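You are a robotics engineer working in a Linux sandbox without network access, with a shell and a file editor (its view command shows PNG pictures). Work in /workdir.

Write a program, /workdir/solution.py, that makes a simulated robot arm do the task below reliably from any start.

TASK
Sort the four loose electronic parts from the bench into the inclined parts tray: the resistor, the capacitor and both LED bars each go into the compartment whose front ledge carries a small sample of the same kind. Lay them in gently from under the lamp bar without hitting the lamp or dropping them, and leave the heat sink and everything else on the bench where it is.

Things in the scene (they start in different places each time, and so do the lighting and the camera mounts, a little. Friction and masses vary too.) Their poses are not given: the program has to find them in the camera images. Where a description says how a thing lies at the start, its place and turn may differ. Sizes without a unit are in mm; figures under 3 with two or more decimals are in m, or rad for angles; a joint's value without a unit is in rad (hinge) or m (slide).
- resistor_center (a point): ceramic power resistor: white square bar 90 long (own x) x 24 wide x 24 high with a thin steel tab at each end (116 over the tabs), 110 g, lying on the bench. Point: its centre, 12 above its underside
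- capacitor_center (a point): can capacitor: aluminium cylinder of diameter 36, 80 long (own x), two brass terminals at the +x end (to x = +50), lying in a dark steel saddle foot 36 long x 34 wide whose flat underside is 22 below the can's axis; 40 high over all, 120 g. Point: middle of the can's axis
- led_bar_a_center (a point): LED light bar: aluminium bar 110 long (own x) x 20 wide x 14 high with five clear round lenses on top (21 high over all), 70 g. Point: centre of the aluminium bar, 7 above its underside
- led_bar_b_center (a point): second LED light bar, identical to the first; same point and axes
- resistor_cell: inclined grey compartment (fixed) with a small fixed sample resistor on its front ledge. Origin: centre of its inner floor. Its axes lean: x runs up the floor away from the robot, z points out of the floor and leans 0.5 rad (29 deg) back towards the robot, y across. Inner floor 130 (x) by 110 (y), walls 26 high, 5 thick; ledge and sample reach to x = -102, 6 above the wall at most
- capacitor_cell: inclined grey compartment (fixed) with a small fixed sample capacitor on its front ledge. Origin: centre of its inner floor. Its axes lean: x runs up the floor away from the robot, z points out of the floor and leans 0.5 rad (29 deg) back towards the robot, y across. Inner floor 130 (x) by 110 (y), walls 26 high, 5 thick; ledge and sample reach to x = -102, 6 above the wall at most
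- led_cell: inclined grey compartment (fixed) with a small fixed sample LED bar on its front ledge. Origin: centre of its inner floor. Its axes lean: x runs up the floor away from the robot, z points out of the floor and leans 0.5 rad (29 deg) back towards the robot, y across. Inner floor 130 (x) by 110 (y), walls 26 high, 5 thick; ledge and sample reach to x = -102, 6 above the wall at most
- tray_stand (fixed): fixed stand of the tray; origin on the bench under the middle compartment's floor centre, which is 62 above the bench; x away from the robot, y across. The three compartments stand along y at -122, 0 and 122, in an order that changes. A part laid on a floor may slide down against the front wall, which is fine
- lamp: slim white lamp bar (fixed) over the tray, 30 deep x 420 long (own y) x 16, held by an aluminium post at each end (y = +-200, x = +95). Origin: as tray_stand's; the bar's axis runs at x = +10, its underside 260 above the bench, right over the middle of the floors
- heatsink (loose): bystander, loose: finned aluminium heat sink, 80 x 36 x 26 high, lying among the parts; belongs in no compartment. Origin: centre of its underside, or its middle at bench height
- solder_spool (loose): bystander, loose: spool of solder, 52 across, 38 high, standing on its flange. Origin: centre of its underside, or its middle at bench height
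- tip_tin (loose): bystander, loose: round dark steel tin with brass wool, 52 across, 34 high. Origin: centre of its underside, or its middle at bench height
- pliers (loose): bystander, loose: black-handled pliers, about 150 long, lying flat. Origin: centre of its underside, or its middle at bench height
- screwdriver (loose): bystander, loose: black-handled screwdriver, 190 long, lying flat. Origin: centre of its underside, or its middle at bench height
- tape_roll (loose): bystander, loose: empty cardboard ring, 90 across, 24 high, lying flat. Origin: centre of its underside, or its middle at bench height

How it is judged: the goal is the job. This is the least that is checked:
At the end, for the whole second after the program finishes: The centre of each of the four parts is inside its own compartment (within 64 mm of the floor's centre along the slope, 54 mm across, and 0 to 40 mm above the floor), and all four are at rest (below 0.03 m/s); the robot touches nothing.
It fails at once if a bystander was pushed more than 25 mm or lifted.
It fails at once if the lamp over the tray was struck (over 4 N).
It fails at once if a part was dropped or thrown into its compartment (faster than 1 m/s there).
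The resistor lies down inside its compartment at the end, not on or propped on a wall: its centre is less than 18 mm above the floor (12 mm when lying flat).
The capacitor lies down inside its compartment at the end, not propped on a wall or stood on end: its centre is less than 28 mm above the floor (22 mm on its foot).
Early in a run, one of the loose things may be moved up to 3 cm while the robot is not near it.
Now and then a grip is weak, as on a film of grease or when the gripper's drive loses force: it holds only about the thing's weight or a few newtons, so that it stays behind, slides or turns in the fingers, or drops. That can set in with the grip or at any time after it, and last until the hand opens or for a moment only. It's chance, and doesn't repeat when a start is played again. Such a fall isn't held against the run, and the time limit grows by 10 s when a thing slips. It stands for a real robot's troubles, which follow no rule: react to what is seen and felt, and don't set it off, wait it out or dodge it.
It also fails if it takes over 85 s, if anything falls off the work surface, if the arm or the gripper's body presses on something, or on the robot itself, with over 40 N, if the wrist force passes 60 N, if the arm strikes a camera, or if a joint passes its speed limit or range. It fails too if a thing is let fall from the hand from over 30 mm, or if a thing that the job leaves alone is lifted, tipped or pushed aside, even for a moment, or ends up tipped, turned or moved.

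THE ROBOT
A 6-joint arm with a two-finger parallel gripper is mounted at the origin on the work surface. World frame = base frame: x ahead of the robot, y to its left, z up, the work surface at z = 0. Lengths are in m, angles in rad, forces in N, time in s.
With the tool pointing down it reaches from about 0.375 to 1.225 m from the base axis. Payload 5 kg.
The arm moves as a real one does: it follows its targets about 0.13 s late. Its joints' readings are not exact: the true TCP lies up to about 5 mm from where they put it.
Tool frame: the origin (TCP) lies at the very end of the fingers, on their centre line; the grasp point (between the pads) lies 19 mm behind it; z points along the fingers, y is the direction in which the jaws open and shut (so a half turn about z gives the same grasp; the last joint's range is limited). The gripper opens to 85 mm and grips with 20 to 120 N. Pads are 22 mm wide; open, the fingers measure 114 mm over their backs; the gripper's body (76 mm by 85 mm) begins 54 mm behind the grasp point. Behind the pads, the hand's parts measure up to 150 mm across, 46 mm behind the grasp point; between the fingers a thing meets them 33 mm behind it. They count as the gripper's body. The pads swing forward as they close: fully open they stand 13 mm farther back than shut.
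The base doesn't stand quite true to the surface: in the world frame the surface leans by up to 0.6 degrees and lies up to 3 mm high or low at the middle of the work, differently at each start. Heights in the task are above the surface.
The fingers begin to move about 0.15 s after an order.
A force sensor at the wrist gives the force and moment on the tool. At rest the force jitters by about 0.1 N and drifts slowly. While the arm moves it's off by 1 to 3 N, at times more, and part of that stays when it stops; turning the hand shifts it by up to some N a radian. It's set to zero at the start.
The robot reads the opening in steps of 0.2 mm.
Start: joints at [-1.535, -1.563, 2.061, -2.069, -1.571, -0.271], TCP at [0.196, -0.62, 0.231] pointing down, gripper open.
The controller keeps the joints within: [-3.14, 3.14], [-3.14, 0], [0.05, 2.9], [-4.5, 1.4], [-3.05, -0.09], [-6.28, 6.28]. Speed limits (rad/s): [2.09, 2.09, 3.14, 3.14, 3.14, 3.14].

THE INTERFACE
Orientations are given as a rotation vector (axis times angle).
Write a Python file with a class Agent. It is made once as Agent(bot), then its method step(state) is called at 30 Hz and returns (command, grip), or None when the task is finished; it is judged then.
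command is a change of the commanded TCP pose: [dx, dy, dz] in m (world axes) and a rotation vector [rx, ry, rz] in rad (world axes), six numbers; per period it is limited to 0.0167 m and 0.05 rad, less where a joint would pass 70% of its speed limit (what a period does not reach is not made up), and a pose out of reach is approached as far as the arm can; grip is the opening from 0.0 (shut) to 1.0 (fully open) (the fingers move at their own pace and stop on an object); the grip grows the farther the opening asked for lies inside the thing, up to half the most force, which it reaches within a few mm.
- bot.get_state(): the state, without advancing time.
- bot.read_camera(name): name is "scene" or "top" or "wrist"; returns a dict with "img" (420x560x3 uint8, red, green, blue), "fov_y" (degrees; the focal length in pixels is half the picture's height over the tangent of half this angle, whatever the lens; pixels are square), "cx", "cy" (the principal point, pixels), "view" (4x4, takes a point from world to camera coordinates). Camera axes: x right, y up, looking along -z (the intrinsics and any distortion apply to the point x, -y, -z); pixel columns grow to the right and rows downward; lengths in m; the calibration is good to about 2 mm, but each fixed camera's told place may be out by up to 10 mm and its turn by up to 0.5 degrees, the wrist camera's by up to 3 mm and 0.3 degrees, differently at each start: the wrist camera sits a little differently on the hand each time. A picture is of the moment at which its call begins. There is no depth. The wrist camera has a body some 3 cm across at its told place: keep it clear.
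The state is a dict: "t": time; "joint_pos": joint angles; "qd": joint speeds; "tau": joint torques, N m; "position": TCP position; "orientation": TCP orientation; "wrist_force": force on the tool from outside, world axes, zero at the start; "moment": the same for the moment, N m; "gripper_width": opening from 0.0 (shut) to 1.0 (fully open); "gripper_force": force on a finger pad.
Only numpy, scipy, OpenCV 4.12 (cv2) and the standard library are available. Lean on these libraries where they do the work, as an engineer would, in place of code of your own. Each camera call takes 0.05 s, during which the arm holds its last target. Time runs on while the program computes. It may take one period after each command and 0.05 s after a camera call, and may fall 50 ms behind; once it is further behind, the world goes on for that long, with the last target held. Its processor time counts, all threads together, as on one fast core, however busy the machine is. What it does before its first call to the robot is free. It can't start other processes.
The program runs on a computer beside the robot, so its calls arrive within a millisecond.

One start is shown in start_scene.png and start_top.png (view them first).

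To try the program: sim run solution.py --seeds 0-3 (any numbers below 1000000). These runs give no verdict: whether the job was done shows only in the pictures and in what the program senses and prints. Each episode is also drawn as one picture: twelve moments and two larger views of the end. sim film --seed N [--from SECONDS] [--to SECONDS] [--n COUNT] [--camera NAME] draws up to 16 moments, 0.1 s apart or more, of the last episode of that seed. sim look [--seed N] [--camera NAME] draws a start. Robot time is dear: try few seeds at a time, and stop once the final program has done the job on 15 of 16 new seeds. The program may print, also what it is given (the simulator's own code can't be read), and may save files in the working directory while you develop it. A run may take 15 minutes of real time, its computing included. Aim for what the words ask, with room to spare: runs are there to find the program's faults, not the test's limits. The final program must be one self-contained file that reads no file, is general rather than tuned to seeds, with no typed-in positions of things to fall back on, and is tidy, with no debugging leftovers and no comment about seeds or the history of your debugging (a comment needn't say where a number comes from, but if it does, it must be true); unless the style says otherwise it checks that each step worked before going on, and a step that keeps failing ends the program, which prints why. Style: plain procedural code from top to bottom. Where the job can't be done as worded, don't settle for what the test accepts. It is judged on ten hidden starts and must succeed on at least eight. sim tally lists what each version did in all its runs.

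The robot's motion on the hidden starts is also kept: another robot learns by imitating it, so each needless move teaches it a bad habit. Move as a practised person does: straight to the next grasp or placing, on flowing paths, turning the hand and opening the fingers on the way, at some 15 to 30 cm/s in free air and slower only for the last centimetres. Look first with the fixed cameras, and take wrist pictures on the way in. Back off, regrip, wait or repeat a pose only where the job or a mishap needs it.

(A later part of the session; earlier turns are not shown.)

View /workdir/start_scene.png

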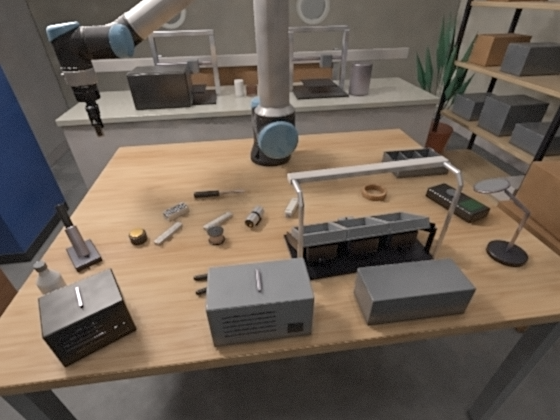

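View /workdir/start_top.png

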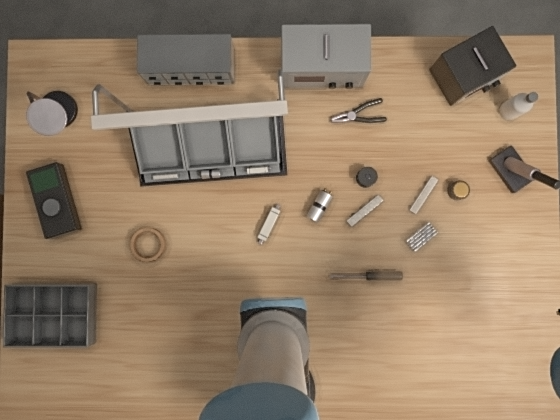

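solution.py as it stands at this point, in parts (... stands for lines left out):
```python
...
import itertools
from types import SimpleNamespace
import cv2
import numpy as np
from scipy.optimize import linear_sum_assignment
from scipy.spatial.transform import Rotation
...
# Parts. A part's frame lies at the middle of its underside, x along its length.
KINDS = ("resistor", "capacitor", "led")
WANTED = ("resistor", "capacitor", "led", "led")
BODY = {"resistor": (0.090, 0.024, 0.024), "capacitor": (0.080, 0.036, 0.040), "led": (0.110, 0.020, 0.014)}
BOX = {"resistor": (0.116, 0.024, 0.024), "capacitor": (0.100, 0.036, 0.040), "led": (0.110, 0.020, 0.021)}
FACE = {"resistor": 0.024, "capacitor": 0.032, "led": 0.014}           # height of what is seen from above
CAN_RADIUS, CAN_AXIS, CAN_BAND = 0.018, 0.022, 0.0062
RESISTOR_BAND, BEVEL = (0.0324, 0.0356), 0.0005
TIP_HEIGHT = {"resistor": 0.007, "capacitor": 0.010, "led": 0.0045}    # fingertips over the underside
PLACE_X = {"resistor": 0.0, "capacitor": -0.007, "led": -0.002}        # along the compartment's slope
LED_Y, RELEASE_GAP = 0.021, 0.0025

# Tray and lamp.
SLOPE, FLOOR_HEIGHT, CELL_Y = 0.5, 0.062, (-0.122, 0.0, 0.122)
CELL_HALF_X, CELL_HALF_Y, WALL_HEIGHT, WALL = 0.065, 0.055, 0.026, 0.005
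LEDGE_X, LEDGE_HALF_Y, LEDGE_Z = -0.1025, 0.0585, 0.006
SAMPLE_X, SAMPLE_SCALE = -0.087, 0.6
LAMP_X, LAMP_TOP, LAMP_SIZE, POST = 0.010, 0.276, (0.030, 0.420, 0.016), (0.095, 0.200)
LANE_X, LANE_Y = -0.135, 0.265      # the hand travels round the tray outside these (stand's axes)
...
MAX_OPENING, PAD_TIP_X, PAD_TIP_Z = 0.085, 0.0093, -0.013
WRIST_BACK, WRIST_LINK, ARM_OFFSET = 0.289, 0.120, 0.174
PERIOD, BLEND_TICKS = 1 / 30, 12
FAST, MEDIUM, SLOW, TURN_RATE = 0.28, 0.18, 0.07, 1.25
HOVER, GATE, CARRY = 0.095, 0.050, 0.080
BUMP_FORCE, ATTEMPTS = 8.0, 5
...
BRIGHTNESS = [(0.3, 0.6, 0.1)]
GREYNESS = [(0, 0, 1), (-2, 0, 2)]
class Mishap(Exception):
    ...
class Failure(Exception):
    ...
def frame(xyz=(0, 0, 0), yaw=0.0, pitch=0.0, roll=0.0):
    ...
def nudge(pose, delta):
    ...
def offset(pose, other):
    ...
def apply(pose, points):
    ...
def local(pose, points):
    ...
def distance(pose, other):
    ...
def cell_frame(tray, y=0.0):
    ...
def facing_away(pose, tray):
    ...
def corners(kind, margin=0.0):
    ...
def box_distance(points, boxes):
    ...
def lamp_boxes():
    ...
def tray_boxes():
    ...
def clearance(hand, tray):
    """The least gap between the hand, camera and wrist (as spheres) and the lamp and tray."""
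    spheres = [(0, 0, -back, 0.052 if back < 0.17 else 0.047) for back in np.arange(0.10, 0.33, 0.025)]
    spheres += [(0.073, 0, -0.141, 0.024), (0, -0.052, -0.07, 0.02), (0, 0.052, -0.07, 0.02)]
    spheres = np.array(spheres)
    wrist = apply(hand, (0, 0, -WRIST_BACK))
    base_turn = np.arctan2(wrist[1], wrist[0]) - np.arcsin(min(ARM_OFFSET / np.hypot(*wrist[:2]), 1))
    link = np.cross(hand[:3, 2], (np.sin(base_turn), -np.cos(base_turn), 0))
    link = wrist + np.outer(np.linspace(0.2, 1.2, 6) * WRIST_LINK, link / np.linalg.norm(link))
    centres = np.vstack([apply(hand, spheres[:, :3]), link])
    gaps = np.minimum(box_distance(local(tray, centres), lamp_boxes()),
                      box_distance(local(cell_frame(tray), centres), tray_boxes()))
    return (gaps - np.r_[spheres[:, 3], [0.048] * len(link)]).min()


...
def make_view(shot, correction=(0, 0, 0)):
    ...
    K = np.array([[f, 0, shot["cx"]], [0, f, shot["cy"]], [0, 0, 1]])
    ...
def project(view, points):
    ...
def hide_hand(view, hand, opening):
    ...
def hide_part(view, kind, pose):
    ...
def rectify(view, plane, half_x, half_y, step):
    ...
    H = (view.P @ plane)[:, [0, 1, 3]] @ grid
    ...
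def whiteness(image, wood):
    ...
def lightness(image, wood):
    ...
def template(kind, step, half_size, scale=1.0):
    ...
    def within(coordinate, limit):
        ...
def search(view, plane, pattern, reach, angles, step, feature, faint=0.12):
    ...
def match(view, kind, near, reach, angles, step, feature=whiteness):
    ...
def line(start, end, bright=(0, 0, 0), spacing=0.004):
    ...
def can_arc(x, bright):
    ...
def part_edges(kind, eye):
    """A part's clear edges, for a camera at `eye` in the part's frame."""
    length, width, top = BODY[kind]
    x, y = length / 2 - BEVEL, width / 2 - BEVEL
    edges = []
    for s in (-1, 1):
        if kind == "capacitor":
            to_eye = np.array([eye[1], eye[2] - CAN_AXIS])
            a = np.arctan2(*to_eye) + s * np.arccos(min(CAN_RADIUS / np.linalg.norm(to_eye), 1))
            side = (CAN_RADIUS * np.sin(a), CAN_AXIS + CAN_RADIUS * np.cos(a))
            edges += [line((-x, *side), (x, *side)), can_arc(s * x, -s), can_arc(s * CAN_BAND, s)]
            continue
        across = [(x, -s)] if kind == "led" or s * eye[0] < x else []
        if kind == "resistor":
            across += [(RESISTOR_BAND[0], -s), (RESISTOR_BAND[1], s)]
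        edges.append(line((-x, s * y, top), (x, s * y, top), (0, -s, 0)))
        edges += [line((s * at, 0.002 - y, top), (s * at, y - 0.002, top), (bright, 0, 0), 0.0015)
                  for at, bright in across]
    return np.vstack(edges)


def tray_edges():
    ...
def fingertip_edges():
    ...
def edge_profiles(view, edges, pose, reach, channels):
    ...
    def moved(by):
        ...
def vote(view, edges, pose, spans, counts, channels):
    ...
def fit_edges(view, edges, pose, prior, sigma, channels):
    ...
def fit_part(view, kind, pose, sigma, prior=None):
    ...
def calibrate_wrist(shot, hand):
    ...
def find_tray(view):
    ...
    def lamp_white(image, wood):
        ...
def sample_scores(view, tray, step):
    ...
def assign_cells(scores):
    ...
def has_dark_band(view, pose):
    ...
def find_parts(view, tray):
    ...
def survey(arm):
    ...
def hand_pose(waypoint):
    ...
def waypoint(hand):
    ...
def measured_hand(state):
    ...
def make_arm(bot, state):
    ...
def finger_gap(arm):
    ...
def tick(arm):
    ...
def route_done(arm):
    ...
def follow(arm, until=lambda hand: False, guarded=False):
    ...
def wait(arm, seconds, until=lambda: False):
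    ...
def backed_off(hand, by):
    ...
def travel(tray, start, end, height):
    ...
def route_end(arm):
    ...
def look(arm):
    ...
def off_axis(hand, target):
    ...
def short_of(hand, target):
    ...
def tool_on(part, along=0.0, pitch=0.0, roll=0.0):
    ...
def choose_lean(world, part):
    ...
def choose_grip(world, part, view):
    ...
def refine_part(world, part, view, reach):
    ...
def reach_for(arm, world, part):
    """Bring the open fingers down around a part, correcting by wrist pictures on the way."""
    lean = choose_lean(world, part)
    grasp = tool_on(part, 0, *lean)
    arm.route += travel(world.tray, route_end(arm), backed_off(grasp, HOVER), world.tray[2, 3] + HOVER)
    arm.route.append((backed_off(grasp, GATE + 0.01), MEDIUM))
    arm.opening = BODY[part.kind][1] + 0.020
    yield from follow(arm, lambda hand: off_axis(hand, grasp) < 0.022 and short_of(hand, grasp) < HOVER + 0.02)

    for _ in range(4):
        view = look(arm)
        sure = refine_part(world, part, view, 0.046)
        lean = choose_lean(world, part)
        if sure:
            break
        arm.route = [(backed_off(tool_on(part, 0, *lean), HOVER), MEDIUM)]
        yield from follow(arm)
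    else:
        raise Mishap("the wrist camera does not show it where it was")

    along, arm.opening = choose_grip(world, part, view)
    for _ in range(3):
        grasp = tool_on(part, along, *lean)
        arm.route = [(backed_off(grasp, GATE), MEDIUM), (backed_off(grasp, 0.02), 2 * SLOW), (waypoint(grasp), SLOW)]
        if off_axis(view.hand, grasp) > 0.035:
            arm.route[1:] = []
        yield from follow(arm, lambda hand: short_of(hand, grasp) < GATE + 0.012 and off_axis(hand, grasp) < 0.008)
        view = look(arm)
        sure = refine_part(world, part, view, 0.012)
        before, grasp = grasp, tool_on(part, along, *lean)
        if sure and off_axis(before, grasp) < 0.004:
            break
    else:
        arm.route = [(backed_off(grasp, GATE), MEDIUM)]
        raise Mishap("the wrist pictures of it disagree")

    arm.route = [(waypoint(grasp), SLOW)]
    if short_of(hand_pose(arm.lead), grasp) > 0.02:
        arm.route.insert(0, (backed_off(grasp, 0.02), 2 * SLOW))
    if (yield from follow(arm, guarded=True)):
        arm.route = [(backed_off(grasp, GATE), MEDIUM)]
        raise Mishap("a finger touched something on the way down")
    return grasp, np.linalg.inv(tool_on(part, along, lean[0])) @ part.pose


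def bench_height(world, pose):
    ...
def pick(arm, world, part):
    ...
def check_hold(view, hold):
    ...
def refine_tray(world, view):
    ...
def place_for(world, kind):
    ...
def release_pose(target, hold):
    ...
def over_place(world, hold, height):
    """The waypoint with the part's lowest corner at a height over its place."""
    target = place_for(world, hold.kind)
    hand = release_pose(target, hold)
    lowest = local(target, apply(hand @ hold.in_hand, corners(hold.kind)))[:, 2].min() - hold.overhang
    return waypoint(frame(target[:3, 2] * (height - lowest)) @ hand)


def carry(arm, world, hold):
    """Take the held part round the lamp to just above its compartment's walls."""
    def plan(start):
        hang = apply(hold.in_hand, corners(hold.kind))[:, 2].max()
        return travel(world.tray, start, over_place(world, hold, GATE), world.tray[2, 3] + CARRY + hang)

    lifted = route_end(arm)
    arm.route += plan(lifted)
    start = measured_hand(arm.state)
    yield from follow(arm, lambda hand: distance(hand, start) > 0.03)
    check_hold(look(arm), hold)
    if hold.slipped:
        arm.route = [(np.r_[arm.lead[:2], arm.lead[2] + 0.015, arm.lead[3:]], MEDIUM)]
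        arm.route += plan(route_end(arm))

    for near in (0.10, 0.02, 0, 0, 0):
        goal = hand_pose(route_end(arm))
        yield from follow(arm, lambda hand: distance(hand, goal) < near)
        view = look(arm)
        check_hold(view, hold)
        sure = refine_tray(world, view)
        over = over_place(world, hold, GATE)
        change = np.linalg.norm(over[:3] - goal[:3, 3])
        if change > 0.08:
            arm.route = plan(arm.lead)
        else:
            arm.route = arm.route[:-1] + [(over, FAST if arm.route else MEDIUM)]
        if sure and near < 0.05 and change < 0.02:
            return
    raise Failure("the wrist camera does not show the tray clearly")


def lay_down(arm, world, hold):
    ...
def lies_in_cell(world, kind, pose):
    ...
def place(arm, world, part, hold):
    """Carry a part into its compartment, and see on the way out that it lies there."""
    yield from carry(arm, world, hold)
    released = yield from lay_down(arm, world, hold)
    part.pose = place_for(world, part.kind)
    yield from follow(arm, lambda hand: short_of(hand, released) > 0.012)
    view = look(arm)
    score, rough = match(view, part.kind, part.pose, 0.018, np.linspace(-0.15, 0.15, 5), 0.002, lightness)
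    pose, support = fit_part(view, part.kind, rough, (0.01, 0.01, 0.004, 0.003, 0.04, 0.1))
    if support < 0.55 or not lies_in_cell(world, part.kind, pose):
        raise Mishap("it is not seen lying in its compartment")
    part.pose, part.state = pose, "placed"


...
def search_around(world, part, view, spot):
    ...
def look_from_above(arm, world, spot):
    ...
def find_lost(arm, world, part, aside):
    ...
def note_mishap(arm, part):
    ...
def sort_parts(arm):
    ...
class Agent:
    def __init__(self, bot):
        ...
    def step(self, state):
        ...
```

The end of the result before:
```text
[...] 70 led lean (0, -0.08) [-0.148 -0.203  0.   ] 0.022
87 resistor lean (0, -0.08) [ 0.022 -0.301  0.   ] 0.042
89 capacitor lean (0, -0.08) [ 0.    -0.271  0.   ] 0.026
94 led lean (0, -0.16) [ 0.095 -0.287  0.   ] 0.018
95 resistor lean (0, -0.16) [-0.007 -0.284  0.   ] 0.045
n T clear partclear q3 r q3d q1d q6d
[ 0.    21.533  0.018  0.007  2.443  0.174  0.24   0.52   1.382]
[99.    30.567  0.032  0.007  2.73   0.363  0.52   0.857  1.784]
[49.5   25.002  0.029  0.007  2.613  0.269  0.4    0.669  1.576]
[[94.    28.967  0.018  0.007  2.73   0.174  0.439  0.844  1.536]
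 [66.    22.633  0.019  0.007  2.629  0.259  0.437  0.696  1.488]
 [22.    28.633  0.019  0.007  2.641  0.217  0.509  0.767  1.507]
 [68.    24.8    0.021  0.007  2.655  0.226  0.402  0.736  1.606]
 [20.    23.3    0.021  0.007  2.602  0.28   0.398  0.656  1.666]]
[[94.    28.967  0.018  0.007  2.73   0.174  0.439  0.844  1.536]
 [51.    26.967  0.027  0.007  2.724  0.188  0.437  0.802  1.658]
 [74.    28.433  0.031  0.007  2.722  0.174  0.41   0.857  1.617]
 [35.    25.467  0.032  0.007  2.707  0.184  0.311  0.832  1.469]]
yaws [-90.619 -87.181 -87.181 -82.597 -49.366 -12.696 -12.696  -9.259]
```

```bash
cd /workdir; python3 - <<'E'
s=open('solution.py').read()
s=s.replace('''    """The least gap between the hand, camera and wrist (as spheres) and the lamp and tray."""''','''    """The least gap between the hand, camera and wrist (as spheres) and the lamp. The tray counts
    too, as if 10 mm farther off."""''')
s=s.replace("box_distance(local(cell_frame(tray), centres), tray_boxes()))","box_distance(local(cell_frame(tray), centres), tray_boxes()) + 0.010)")
open('solution.py','w').write(s)
E
cat > dev/hooks.py <<'E'

import pickle as _pk, time as _tm, sys as _sys
_LOG=dict(ticks=[],shots=[],fits=[]); _A=[None]
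np.set_printoptions(precision=1,suppress=True,linewidth=170)
_fe=fit_edges
def fit_edges(view,edges,pose,prior,sigma,channels):
    p,s=_fe(view,edges,pose,prior,sigma,channels)
    f=_sys._getframe(1); who=f.f_code.co_name
    if who=='fit_part': who=f.f_back.f_code.co_name+':'+f.f_locals['kind']
    _LOG['fits'].append((len(_LOG['shots'])-1,who,view.P,edges,p,s,prior,view.hidden.copy()))
    return p,s
class _Bot:
    def __init__(s,b): s.b=b
    def get_state(s): return s.b.get_state()
    def read_camera(s,n):
        st=s.b.get_state(); d=s.b.read_camera(n); _LOG['shots'].append((n,d,st)); return d
_Ag=Agent
class Agent(_Ag):
    def __init__(s,bot):
        super().__init__(_Bot(bot)); s.name='/workdir/dev/data/run_%d.pkl'%(_tm.time()*1000); s.n=0; print(s.name)
        s.f=open(s.name,'wb')
    def step(s,st):
        if 'SABOTAGE' in globals(): SABOTAGE(s.arm,st)
        r=super().step(st)
        _LOG['ticks'].append((st,s.arm.sent,s.arm.opening))
        k=getattr(s,'k',(0,0,0)); _pk.dump({n:_LOG[n][i:] for n,i in zip(_LOG,k)},s.f); s.f.flush(); s.k=[len(v) for v in _LOG.values()]
        if r is None:
            for v in _LOG.values(): v.clear()
        return r
E
cat > dev/show.py <<'E'
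import sys;sys.path.insert(0,'/workdir')
from solution import *
import pickle,glob
np.set_printoptions(precision=1,suppress=True,linewidth=170)
def load(n):
    if not n.endswith('pkl'): n=sorted(glob.glob('/workdir/dev/data/run_*'))[int(n)]
    L=dict(ticks=[],shots=[],fits=[]);f=open(n,'rb')
    while True:
        try:d=pickle.load(f)
        except Exception:break
        for k in L:L[k]+=d[k]
    return L
if __name__=='__main__':
    L=load(sys.argv[1]);t0,t1=map(float,sys.argv[2:4]) if len(sys.argv)>2 else (0,99)
    ims={}
    for i,who,P,E,p,s,prior,hid in L['fits']:
        n,d,st=L['shots'][i]
        if not t0<=st['t']<=t1: continue
        print('%2d %.2f %-26s s=%.2f'%(i,st['t'],who,s),'xyz',p[:3,3]*1e3,'d',offset(prior,p)*1e3,'tcp',st['position']*1e3)
        im=ims.setdefault(i,cv2.putText(d['img'][...,::-1].copy(),'%d %.1f'%(i,st['t']),(5,20),0,.7,(0,255,0),2))
        if s>.3:
          for q in project(SimpleNamespace(P=P),apply(p,E[:,:3])): cv2.circle(im,tuple(np.round(q).astype(int).clip(-9,999)),0,(0,0,255),-1)
    I=list(ims.values())[:16];I+=[I[0]*0]*3
    cv2.imwrite('/workdir/m.png',np.vstack([np.hstack(I[k:k+4]) for k in range(0,len(I)-3,4)]))
E
cat > dev/run.sh <<'E'
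cd /workdir; cat solution.py dev/hooks.py $2 > dev/logged.py; sim run dev/logged.py --seeds $1
E
bash dev/run.sh 0; python3 dev/show.py -1
```

View /workdir/m.png

```text
seed 0: ran (31.69 s, 0.38 s of it while the program computed)
  peaks (forces smoothed over 0.04 s; joint_speed as a share of its limit): {'wrist_N': 10.59, 'joint_speed': 0.51}
  printed:
    /workdir/dev/data/run_1799221566816.pkl
    8.0 s: capacitor: it is not seen lying in its compartment
    8.7 s: capacitor lies in its compartment
    14.6 s: led lies in its compartment
    21.8 s: resistor lies in its compartment
    30.0 s: led lies in its compartment
seed 0 drawn, picture: /workdir/pics/film_5_0.png
1 run
 0 0.00 calibrate_wrist            s=1.00 xyz [ 194.2 -619.   232.3] d [-1.3  1.9 -1.   0.   0.  -0. ] tcp [ 196.3 -619.7  231.3]
 2 2.64 refine_part:capacitor      s=0.89 xyz [ 441.8 -336.7   -1.3] d [-0.7 -2.  -1.3  0.   0.  -3.5] tcp [ 434.8 -344.3  107.8]
 3 2.99 refine_part:capacitor      s=0.89 xyz [ 441.6 -336.4   -1. ] d [-2.3 -2.   0.3  0.   0.1 29.4] tcp [ 444.6 -332.9   69.2]
 4 4.47 check_hold:capacitor       s=0.84 xyz [ 441.6 -334.7   33.9] d [-0.4  0.1  0.3 -0.3  3.   3.4] tcp [ 441.9 -335.    43.7]
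 5 5.99 check_hold:capacitor       s=0.90 xyz [517.   18.1  89.1] d [-0.2 -0.1  0.   0.2  6.8 -4.3] tcp [515.5  17.9  98.7]
 5 5.99 refine_tray                s=0.00 xyz [623.2 192.1  62. ] d [-0.  0.  0. -0. -0. -0.] tcp [515.5  17.9  98.7]
 6 6.38 check_hold:capacitor       s=0.84 xyz [584.6  61.2  99.9] d [ 0.1 -0.  -0.2  0.1  2.7  5.1] tcp [580.8  61.  109. ]
 6 6.38 refine_tray                s=0.93 xyz [619.  186.   65.7] d [-2.2 -5.9  5.4  2.1 -7.2  8.2] tcp [580.8  61.  109. ]
 7 7.96 place:capacitor            s=0.28 xyz [608.   64.7  53.2] d [-0.3 -1.5 -2.6  0.2 16.2 46.3] tcp [607.2  63.2  84.3]
 8 8.68 refine_tray                s=0.96 xyz [619.2 185.6  65.9] d [ 0.2 -0.4  0.2  0.7  0.1  0. ] tcp [561.6  60.9 153.2]
 8 8.68 search_around:capacitor    s=0.55 xyz [592.1 -74.9  -0.2] d [-6.9 -0.1  0.8 -0.  -0.1 23.3] tcp [561.6  60.9 153.2]
 8 8.68 search_around:capacitor    s=0.86 xyz [605.4  60.2  52.3] d [-2.2 -3.  -2.1  0.   0.2 -6.3] tcp [561.6  60.9 153.2]
 8 8.68 search_around:capacitor    s=0.30 xyz [646.6 168.3  80.9] d [ 0.7  3.6  0.2 -0.   0.  -7. ] tcp [561.6  60.9 153.2]
 8 8.68 search_around:capacitor    s=0.89 xyz [601.6  60.2  54.1] d [  2.9  -2.8 -24.7  -0.   40.9  15.8] tcp [561.6  60.9 153.2]
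 8 8.68 search_around:capacitor    s=0.89 xyz [599.7  60.2  54.8] d [   9.7   -2.9  -14.7    0.2 -156.1  -16.8] tcp [561.6  60.9 153.2]
 8 8.68 search_around:capacitor    s=0.20 xyz [585.5  66.1  90. ] d [ -0.3   1.8  -0.3   0.5 -28.1 -27.2] tcp [561.6  60.9 153.2]
 9 9.79 refine_part:led            s=1.00 xyz [446.3  60.7   3.7] d [-0.1  0.8  3.7 -0.  -0.2 21.9] tcp [466.6  62.3 118.7]
10 10.21 refine_part:led            s=1.00 xyz [446.2  61.1   3.3] d [-0.4  0.1 -0.4 -0.  -0.2 -1. ] tcp [447.6  61.   67.4]
11 11.66 check_hold:led             s=0.93 xyz [446.8  62.4  35.6] d [  0.4   0.   -2.5   0.1 -16.6   0.7] tcp [446.5  62.6  42.5]
12 12.68 check_hold:led             s=0.71 xyz [501.4 275.1  93.6] d [ 0.3 -0.2  1.3  0.1 -3.4 -9. ] tcp [499.6 275.4  99. ]
12 12.68 refine_tray                s=0.97 xyz [619.2 187.5  67.2] d [ 0.7  1.9  1.   0.   0.2 -0.3] tcp [499.6 275.4  99. ]
13 13.06 check_hold:led             s=0.90 xyz [570.8 319.6 107.1] d [ 0.6  0.3  0.3 -0.6 -6.6  7.6] tcp [567.3 319.4 111.4]
13 13.06 refine_tray                s=0.92 xyz [619.5 187.5  67.5] d [ 0.4 -0.1  0.2  1.2 -0.8 -0.8] tcp [567.3 319.4 111.4]
14 14.64 place:led                  s=0.93 xyz [602.7 329.1  62.8] d [-0.4 -0.7  0.4 -0.  20.  -3.4] tcp [600.6 329.5  83.5]
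15 16.86 refine_part:resistor       s=0.98 xyz [ 535.  -127.6    1.4] d [ 1.9  1.   1.4 -0.   0.3 26.9] tcp [ 524.6 -112.1   97.9]
16 17.18 refine_part:resistor       s=0.91 xyz [ 534.9 -127.3    1.5] d [ 1.7  0.1  0.2 -0.   0.4  1. ] tcp [ 535.5 -127.    67.7]
17 18.66 check_hold:resistor        s=0.82 xyz [ 533.9 -126.    37. ] d [-0.3  0.1  0.2 -0.1 -4.6  2.2] tcp [ 534.1 -126.3   43.8]
18 19.91 check_hold:resistor        s=0.76 xyz [511.1 135.7  97.6] d [-0.2  0.  -0.2 -0.5  3.  -9.2] tcp [510.  135.5 104.5]
18 19.91 refine_tray                s=0.95 xyz [618.8 186.7  66.5] d [-1.1 -0.8 -0.5 -0.4 -0.4  1.8] tcp [510.  135.5 104.5]
19 20.29 check_hold:resistor        s=0.86 xyz [579.7 177.7 107.6] d [ 0.3  0.1 -0.4 -0.4 -4.5  5.7] tcp [576.7 177.3 114.3]
19 20.29 refine_tray                s=0.86 xyz [619.3 186.6  66.6] d [ 0.5 -0.1 -0.2 -1.5 -0.4 -1.2] tcp [576.7 177.3 114.3]
20 21.84 place:resistor             s=0.88 xyz [611.  185.9  63.9] d [-0.6 -0.2  1.7  0.  27.8 -1.4] tcp [608.6 185.8  85.8]
21 24.06 refine_part:led            s=1.00 xyz [ 580.4 -268.2    2. ] d [-0.5  0.   2.  -0.  -0.2 27.4] tcp [ 572.6 -249.8   95.3]
22 24.38 refine_part:led            s=1.00 xyz [ 580.4 -268.4    1.2] d [ 0.2 -0.1 -0.8 -0.  -0.2  3.9] tcp [ 580.5 -268.1   65.7]
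23 25.89 check_hold:led             s=0.95 xyz [ 580.1 -267.2   33.3] d [  0.3  -0.   -2.7   0.2 -12.7  -1.1] tcp [ 579.9 -267.    40.5]
24 28.01 check_hold:led             s=0.76 xyz [508.2 236.9  94.6] d [ 0.6  0.   0.7 -0.2  7.1 -3.6] tcp [505.9 236.9 100.7]
24 28.01 refine_tray                s=0.91 xyz [619.1 187.4  67.1] d [0.1 0.8 0.5 0.1 0.3 0.5] tcp [505.9 236.9 100.7]
25 28.39 check_hold:led             s=0.88 xyz [575.1 279.2 107.3] d [  0.3   0.1   0.6  -0.2 -11.7   3.1] tcp [571.5 278.9 112. ]
25 28.39 refine_tray                s=0.95 xyz [619.4 187.2  67.3] d [ 0.4 -0.2  0.1 -0.2  0.1 -0.7] tcp [571.5 278.9 112. ]
26 29.98 place:led                  s=0.96 xyz [604.9 286.8  62.4] d [-0.4 -0.8  0.4 -0.  21.  -6.4] tcp [602.8 287.3  83.1]
```

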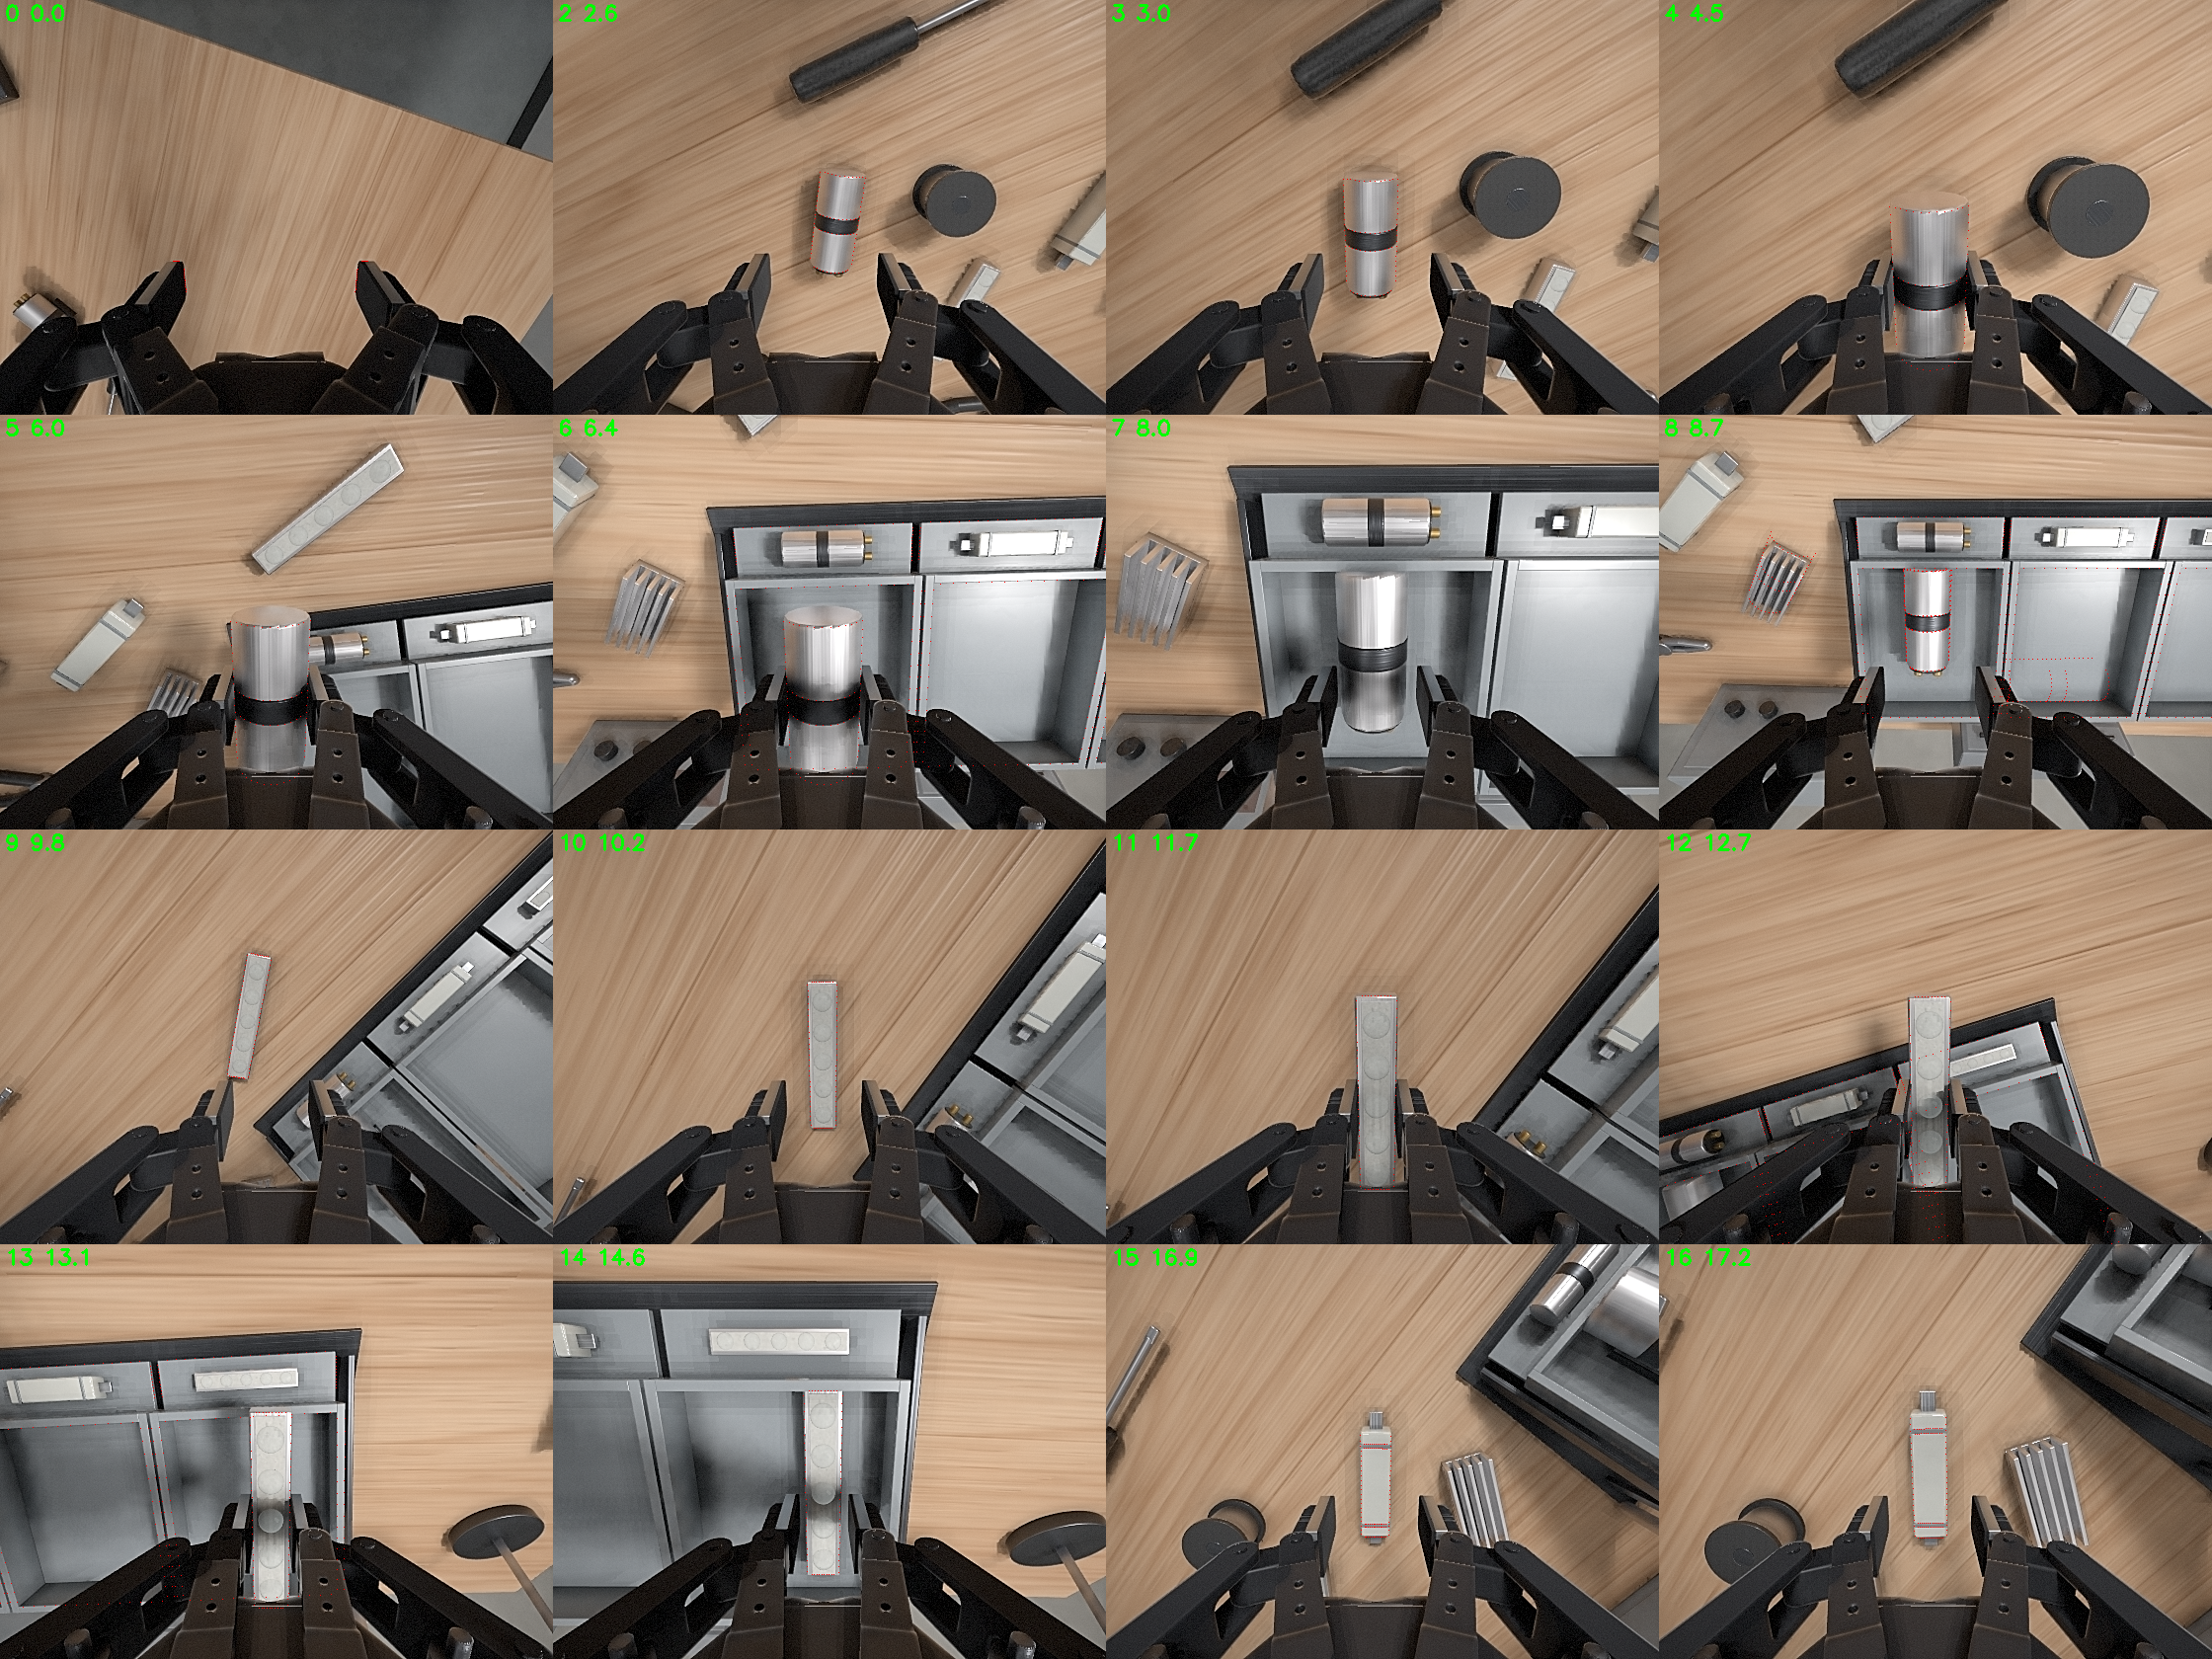

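```bash
cd /workdir; cat > dev/plot.py <<'E'
import sys;sys.path.insert(0,'/workdir/dev')
from show import *
L=load(sys.argv[1]);T=L['ticks'];t=np.array([x[0]['t'] for x in T]);P=np.array([x[0]['position'] for x in T])
t0,t1=map(float,sys.argv[2:4]) if len(sys.argv)>2 else (0,t[-1])
v=np.r_[0,np.linalg.norm(np.diff(P,axis=0),axis=1)/np.diff(t)]
S=[('speed',[v],0,.35),('z',[P[:,2]],0,.25),('force',np.array([x[0]['wrist_force'] for x in T]).T,-15,15),('gap',[[x[0]['gripper_width']*85 for x in T],[x[2]*1e3 for x in T],[x[0]['gripper_force'] for x in T]],0,90)]
W,H=1900,220;im=np.full((H*4,W,3),255,np.uint8)
for k,(n,ys,lo,hi) in enumerate(S):
    for s in range(int(t0),int(t1)+1):
        x=int((s-t0)/(t1-t0)*W);cv2.line(im,(x,k*H),(x,k*H+H),(225,)*3);cv2.putText(im,str(s),(x,k*H+H-2),0,.35,(0,0,0))
    for y,c in zip(ys,[(200,0,0),(0,150,0),(0,0,220)]):
        cv2.polylines(im,[np.c_[(t-t0)/(t1-t0)*W,k*H+H-(np.clip(y,lo,hi)-lo)/(hi-lo)*H].astype(np.int32)],False,c)
    cv2.putText(im,f'{n} {lo}..{hi}',(5,k*H+15),0,.5,(0,0,0));cv2.line(im,(0,k*H),(W,k*H),(0,0,0))
cv2.imwrite('/workdir/m2.png',im)
E
python3 dev/plot.py -1
```

View /workdir/m2.png

View /workdir/pics/film_5_0.png

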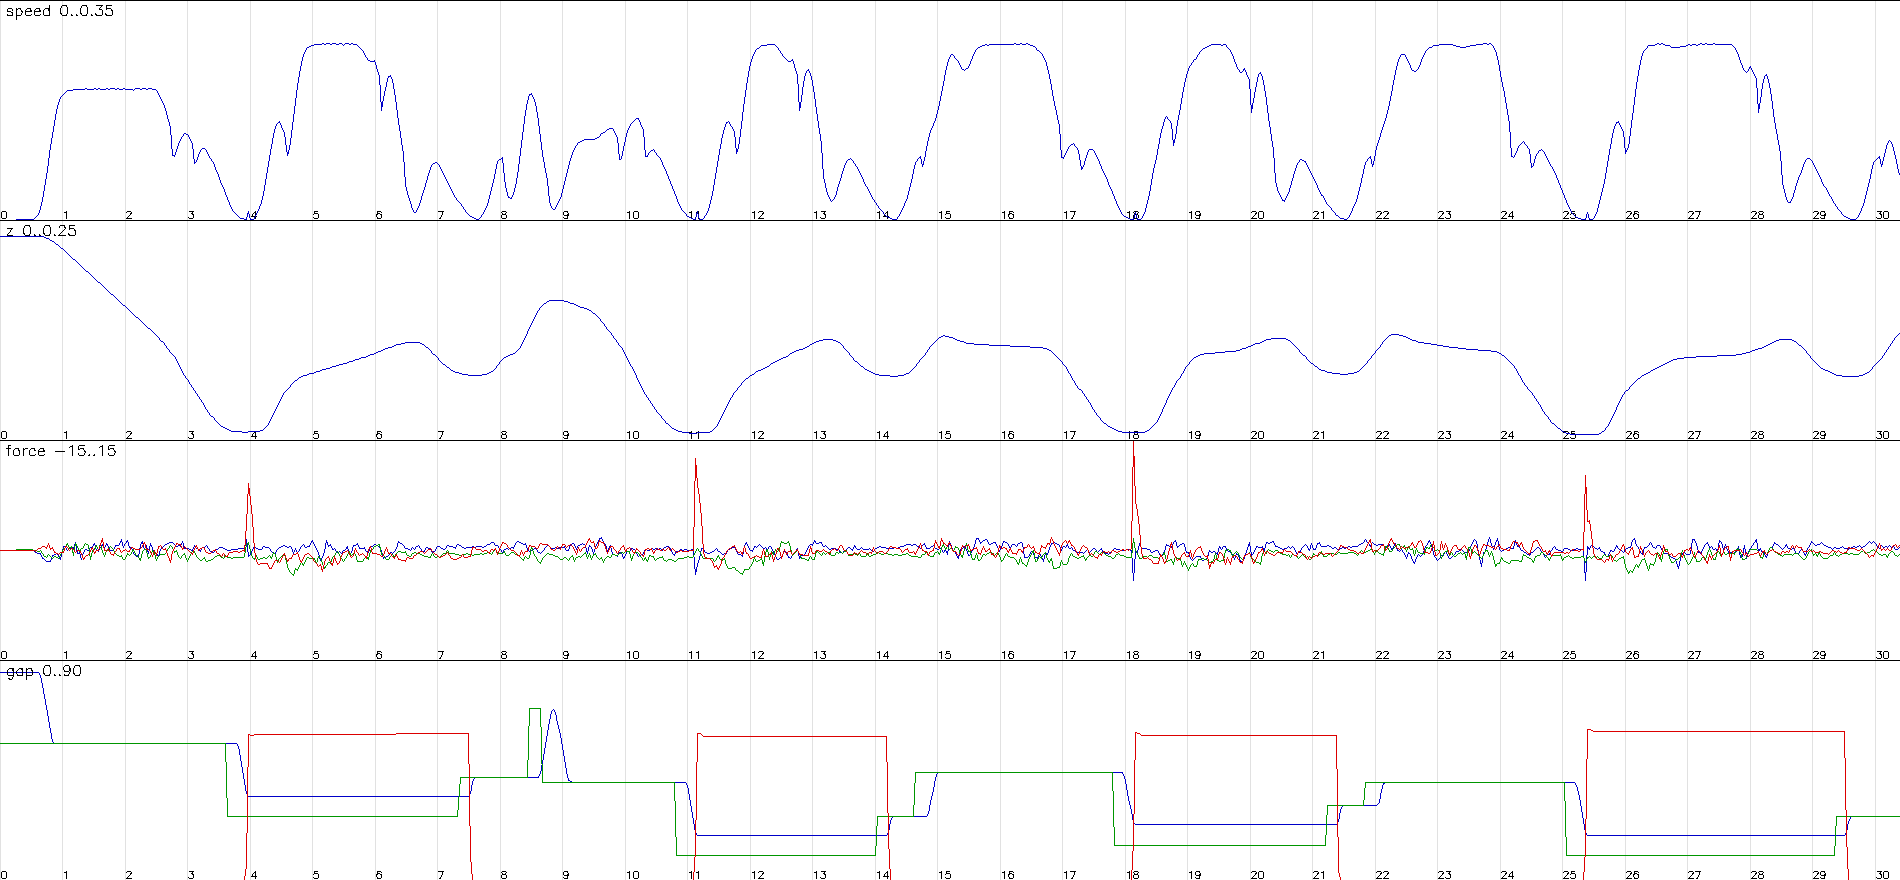

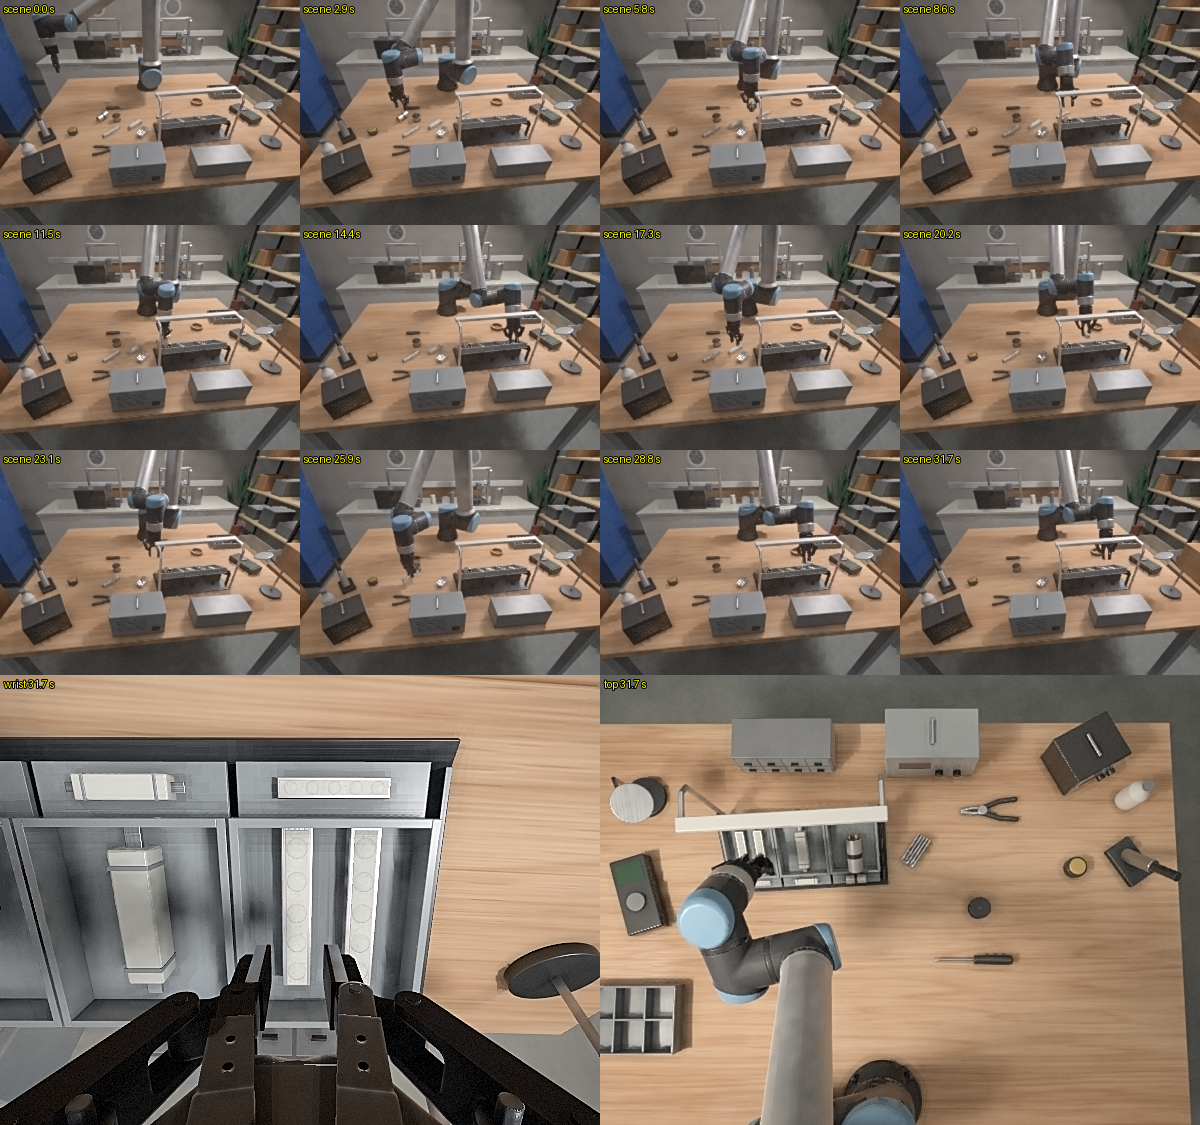

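```bash
cd /workdir; python3 - <<'E'
s=open('solution.py').read()
def rep(a,b):
    global s
    assert s.count(a)==1,a
    s=s.replace(a,b)
rep('RESISTOR_BAND, BEVEL = (0.0324, 0.0356), 0.0005','RESISTOR_BAND = (0.0324, 0.0356)\nBEVEL = {"resistor": (0.0006, 0.0004), "capacitor": (0.0006, 0.0), "led": (0.0003, 0.0006)}   # ends, sides')
rep('x, y = length / 2 - BEVEL, width / 2 - BEVEL','x, y = np.array([length, width]) / 2 - BEVEL[kind]')
rep('''    score, rough = match(view, part.kind, part.pose, 0.018, np.linspace(-0.15, 0.15, 5), 0.002, lightness)
''','''    edges = part_edges(part.kind, local(part.pose, view.eye))
    rough = vote(view, edges, part.pose, (0.018, 0.006, 0.003, 0, 0, 0.08), (25, 9, 3, 1, 1, 5), GREYNESS)
''')
rep('short_of(hand, released) > 0.012','short_of(hand, released) > 0.016')
rep('''    """The waypoint with the part's lowest corner at a height over its place."""
    target = place_for(world, hold.kind)
''','''    """The waypoint with the part's lowest corner at a height over its place. It stands farther off
    while only the top camera has seen the tray."""
    target = place_for(world, hold.kind)
    if not world.tray_checked:
        target = target @ frame((-0.018, 0, 0.012))
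''')
rep('''    for near in (0.10, 0.02, 0, 0, 0):''','''    for near in (0.06, 0.015, 0, 0, 0):''')
rep('''if sure and near < 0.05 and change < 0.02:''','''if sure and change < 0.008:''')
rep('''    arm.opening = BODY[part.kind][1] + 0.020
''','''    start = measured_hand(arm.state)
    yield from follow(arm, lambda hand: distance(hand, start) > 0.025)
    arm.opening = BODY[part.kind][1] + 0.020
''')
open('solution.py','w').write(s)
E
cat > dev/summ.py <<'E'
import sys;sys.path.insert(0,'/workdir/dev')
from show import *
import collections
N=int(sys.argv[1]);A=collections.defaultdict(list)
for n in range(-N,0):
    L=load(str(n))
    for i,who,P,E,p,s,prior,hid in L['fits']:
        A[who].append(np.r_[s*100,offset(prior,p)*1e3])
        if s<.7 and not who.startswith('search'): print(n,i,'%.1f'%L['shots'][i][2]['t'],who,'%.2f'%s)
for k in sorted(A):
    a=np.array(A[k]);print('%-26s'%k,len(a),'min',a.min(0),'\n',' '*28,'mean',a.mean(0),'max',a.max(0))
E
bash dev/run.sh 1-6; python3 dev/summ.py 6
```

```text
seed 1: ran (30.63 s, 0.17 s of it while the program computed)
  peaks (forces smoothed over 0.04 s; joint_speed as a share of its limit): {'wrist_N': 11.54, 'joint_speed': 0.5}
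  printed:
    /workdir/dev/data/run_1799221657873.pkl
    8.8 s: capacitor lies in its compartment
    14.8 s: resistor lies in its compartment
    21.3 s: led lies in its compartment
    28.9 s: led lies in its compartment
seed 2: stopped at 23.24 s: the force at the wrist passed 60 N (23.24 s, 0.38 s of it while the program computed)
  peaks (forces smoothed over 0.04 s; joint_speed as a share of its limit): {'wrist_N': 63.8, 'joint_speed': 0.51}
  printed:
    /workdir/dev/data/run_1799221658014.pkl
    8.1 s: led lies in its compartment
    14.5 s: resistor lies in its compartment
    20.0 s: capacitor lies in its compartment
seed 3: ran (29.82 s, 0.4 s of it while the program computed)
  peaks (forces smoothed over 0.04 s; joint_speed as a share of its limit): {'wrist_N': 12.07, 'joint_speed': 0.49}
  printed:
    /workdir/dev/data/run_1799221657957.pkl
    8.5 s: capacitor lies in its compartment
    14.1 s: led lies in its compartment
    21.0 s: resistor lies in its compartment
    28.1 s: led lies in its compartment
seed 4: ran (30.15 s, 0.17 s of it while the program computed)
  peaks (forces smoothed over 0.04 s; joint_speed as a share of its limit): {'wrist_N': 11.22, 'joint_speed': 0.5}
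  printed:
    /workdir/dev/data/run_1799221658110.pkl
    8.8 s: capacitor lies in its compartment
    14.8 s: led lies in its compartment
    21.4 s: resistor lies in its compartment
    28.5 s: led lies in its compartment
seed 5: ran (32.55 s, 0.4 s of it while the program computed)
  peaks (forces smoothed over 0.04 s; joint_speed as a share of its limit): {'wrist_N': 12.47, 'joint_speed': 0.5}
  printed:
    /workdir/dev/data/run_1799221693789.pkl
    9.7 s: led lies in its compartment
    15.2 s: resistor lies in its compartment
    23.1 s: led lies in its compartment
    30.9 s: capacitor lies in its compartment
seed 6: ran (28.07 s, 0.29 s of it while the program computed)
  peaks (forces smoothed over 0.04 s; joint_speed as a share of its limit): {'wrist_N': 11.33, 'joint_speed': 0.5}
  printed:
    /workdir/dev/data/run_1799221695070.pkl
    8.7 s: resistor lies in its compartment
    14.0 s: capacitor lies in its compartment
    20.0 s: led lies in its compartment
    26.4 s: led lies in its compartment
seed 1 drawn, picture: /workdir/pics/film_11_1.png
seed 2 drawn, picture: /workdir/pics/film_11_2.png
seed 3 drawn, picture: /workdir/pics/film_11_3.png
seed 4 drawn, picture: /workdir/pics/film_11_4.png
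seed 5 drawn, picture: /workdir/pics/film_11_5.png
seed 6 drawn, picture: /workdir/pics/film_11_6.png
6 run
-6 4 4.6 check_hold:capacitor 0.68
-6 4 4.6 check_hold:capacitor 0.64
-5 21 26.6 check_hold:led 0.64
-5 21 26.6 check_hold:led 0.63
-3 7 8.8 place:capacitor 0.66
calibrate_wrist            6 min [100.   -1.8  -1.   -2.2  -0.   -0.   -0. ] 
                              mean [100.    0.2   1.   -0.    0.   -0.   -0. ] max [100.    2.4   1.9   2.4   0.    0.    0. ]
check_hold:capacitor       16 min [ 64.4  -0.6  -0.1  -1.2  -0.4 -23.6  -6.5] 
                              mean [81.7 -0.3 -0.   0.2  0.   3.4  0.9] max [90.4 -0.   0.2  1.4  0.3 24.6 20.6]
check_hold:led             25 min [ 63.5  -1.8  -0.9  -1.8  -0.5 -29.7  -3.9] 
                              mean [85.4 -0.  -0.   0.3 -0.  -4.2  1.6] max [96.7  0.7  0.3  6.   1.1 21.2 19.2]
check_hold:resistor        13 min [77.7 -0.7 -0.1 -1.  -1.8 -4.9 -4.3] 
                              mean [86.2 -0.1  0.1 -0.4 -0.3 -0.3  1.8] max [96.7  0.2  0.3  0.2  0.5  8.5 11.3]
place:capacitor            6 min [ 66.3  -1.2  -2.6   1.8  -0.1   3.3 -80.4] 
                              mean [79.8 -0.8  0.2  2.6  0.   9.1 -5.7] max [86.7 -0.3  3.1  3.3  0.2 13.8 71.5]
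place:led                  11 min [ 75.8  -2.8  -0.5   0.8  -0.1 -26.  -12.1] 
                              mean [86.6 -1.4  0.3  3.4 -0.  30.7 -1.2] max [98.6  0.3  0.9  5.1  0.1 63.2 12.2]
place:resistor             6 min [ 88.1  -1.1  -0.4   1.1  -0.   15.3 -12.8] 
                              mean [91.4 -0.8  0.   1.5  0.  19.5 -1.5] max [96.3 -0.5  0.5  1.8  0.1 24.2 14.2]
refine_part:capacitor      12 min [ 72.6  -3.9  -4.   -5.2  -0.   -0.2 -31.6] 
                              mean [85.1 -2.1 -1.6 -0.8  0.   0.   7.5] max [91.7 -0.2  0.4  1.3  0.   0.3 64.8]
refine_part:led            24 min [ 89.2  -1.7  -0.6  -4.   -0.1  -0.2 -29.2] 
                              mean [97.2 -0.1  0.1 -0.7 -0.   0.2 -4.4] max [100.    1.3   0.9   2.    0.1   0.4  14.6]
refine_part:resistor       13 min [74.3 -5.8 -1.  -3.4 -0.1 -0.  -7.1] 
                              mean [92.6  1.1 -0.1  0.1  0.   0.4  6.5] max [99.   4.3  1.2  3.7  0.1  0.5 34.8]
refine_tray                29 min [ 81.2  -6.9 -18.7  -2.4  -6.7  -7.1  -6.2] 
                              mean [94.4  0.6 -0.9 -0.1 -0.2 -1.   0.3] max [100.    9.3   2.6   6.5   4.7   1.3   6.8]
```

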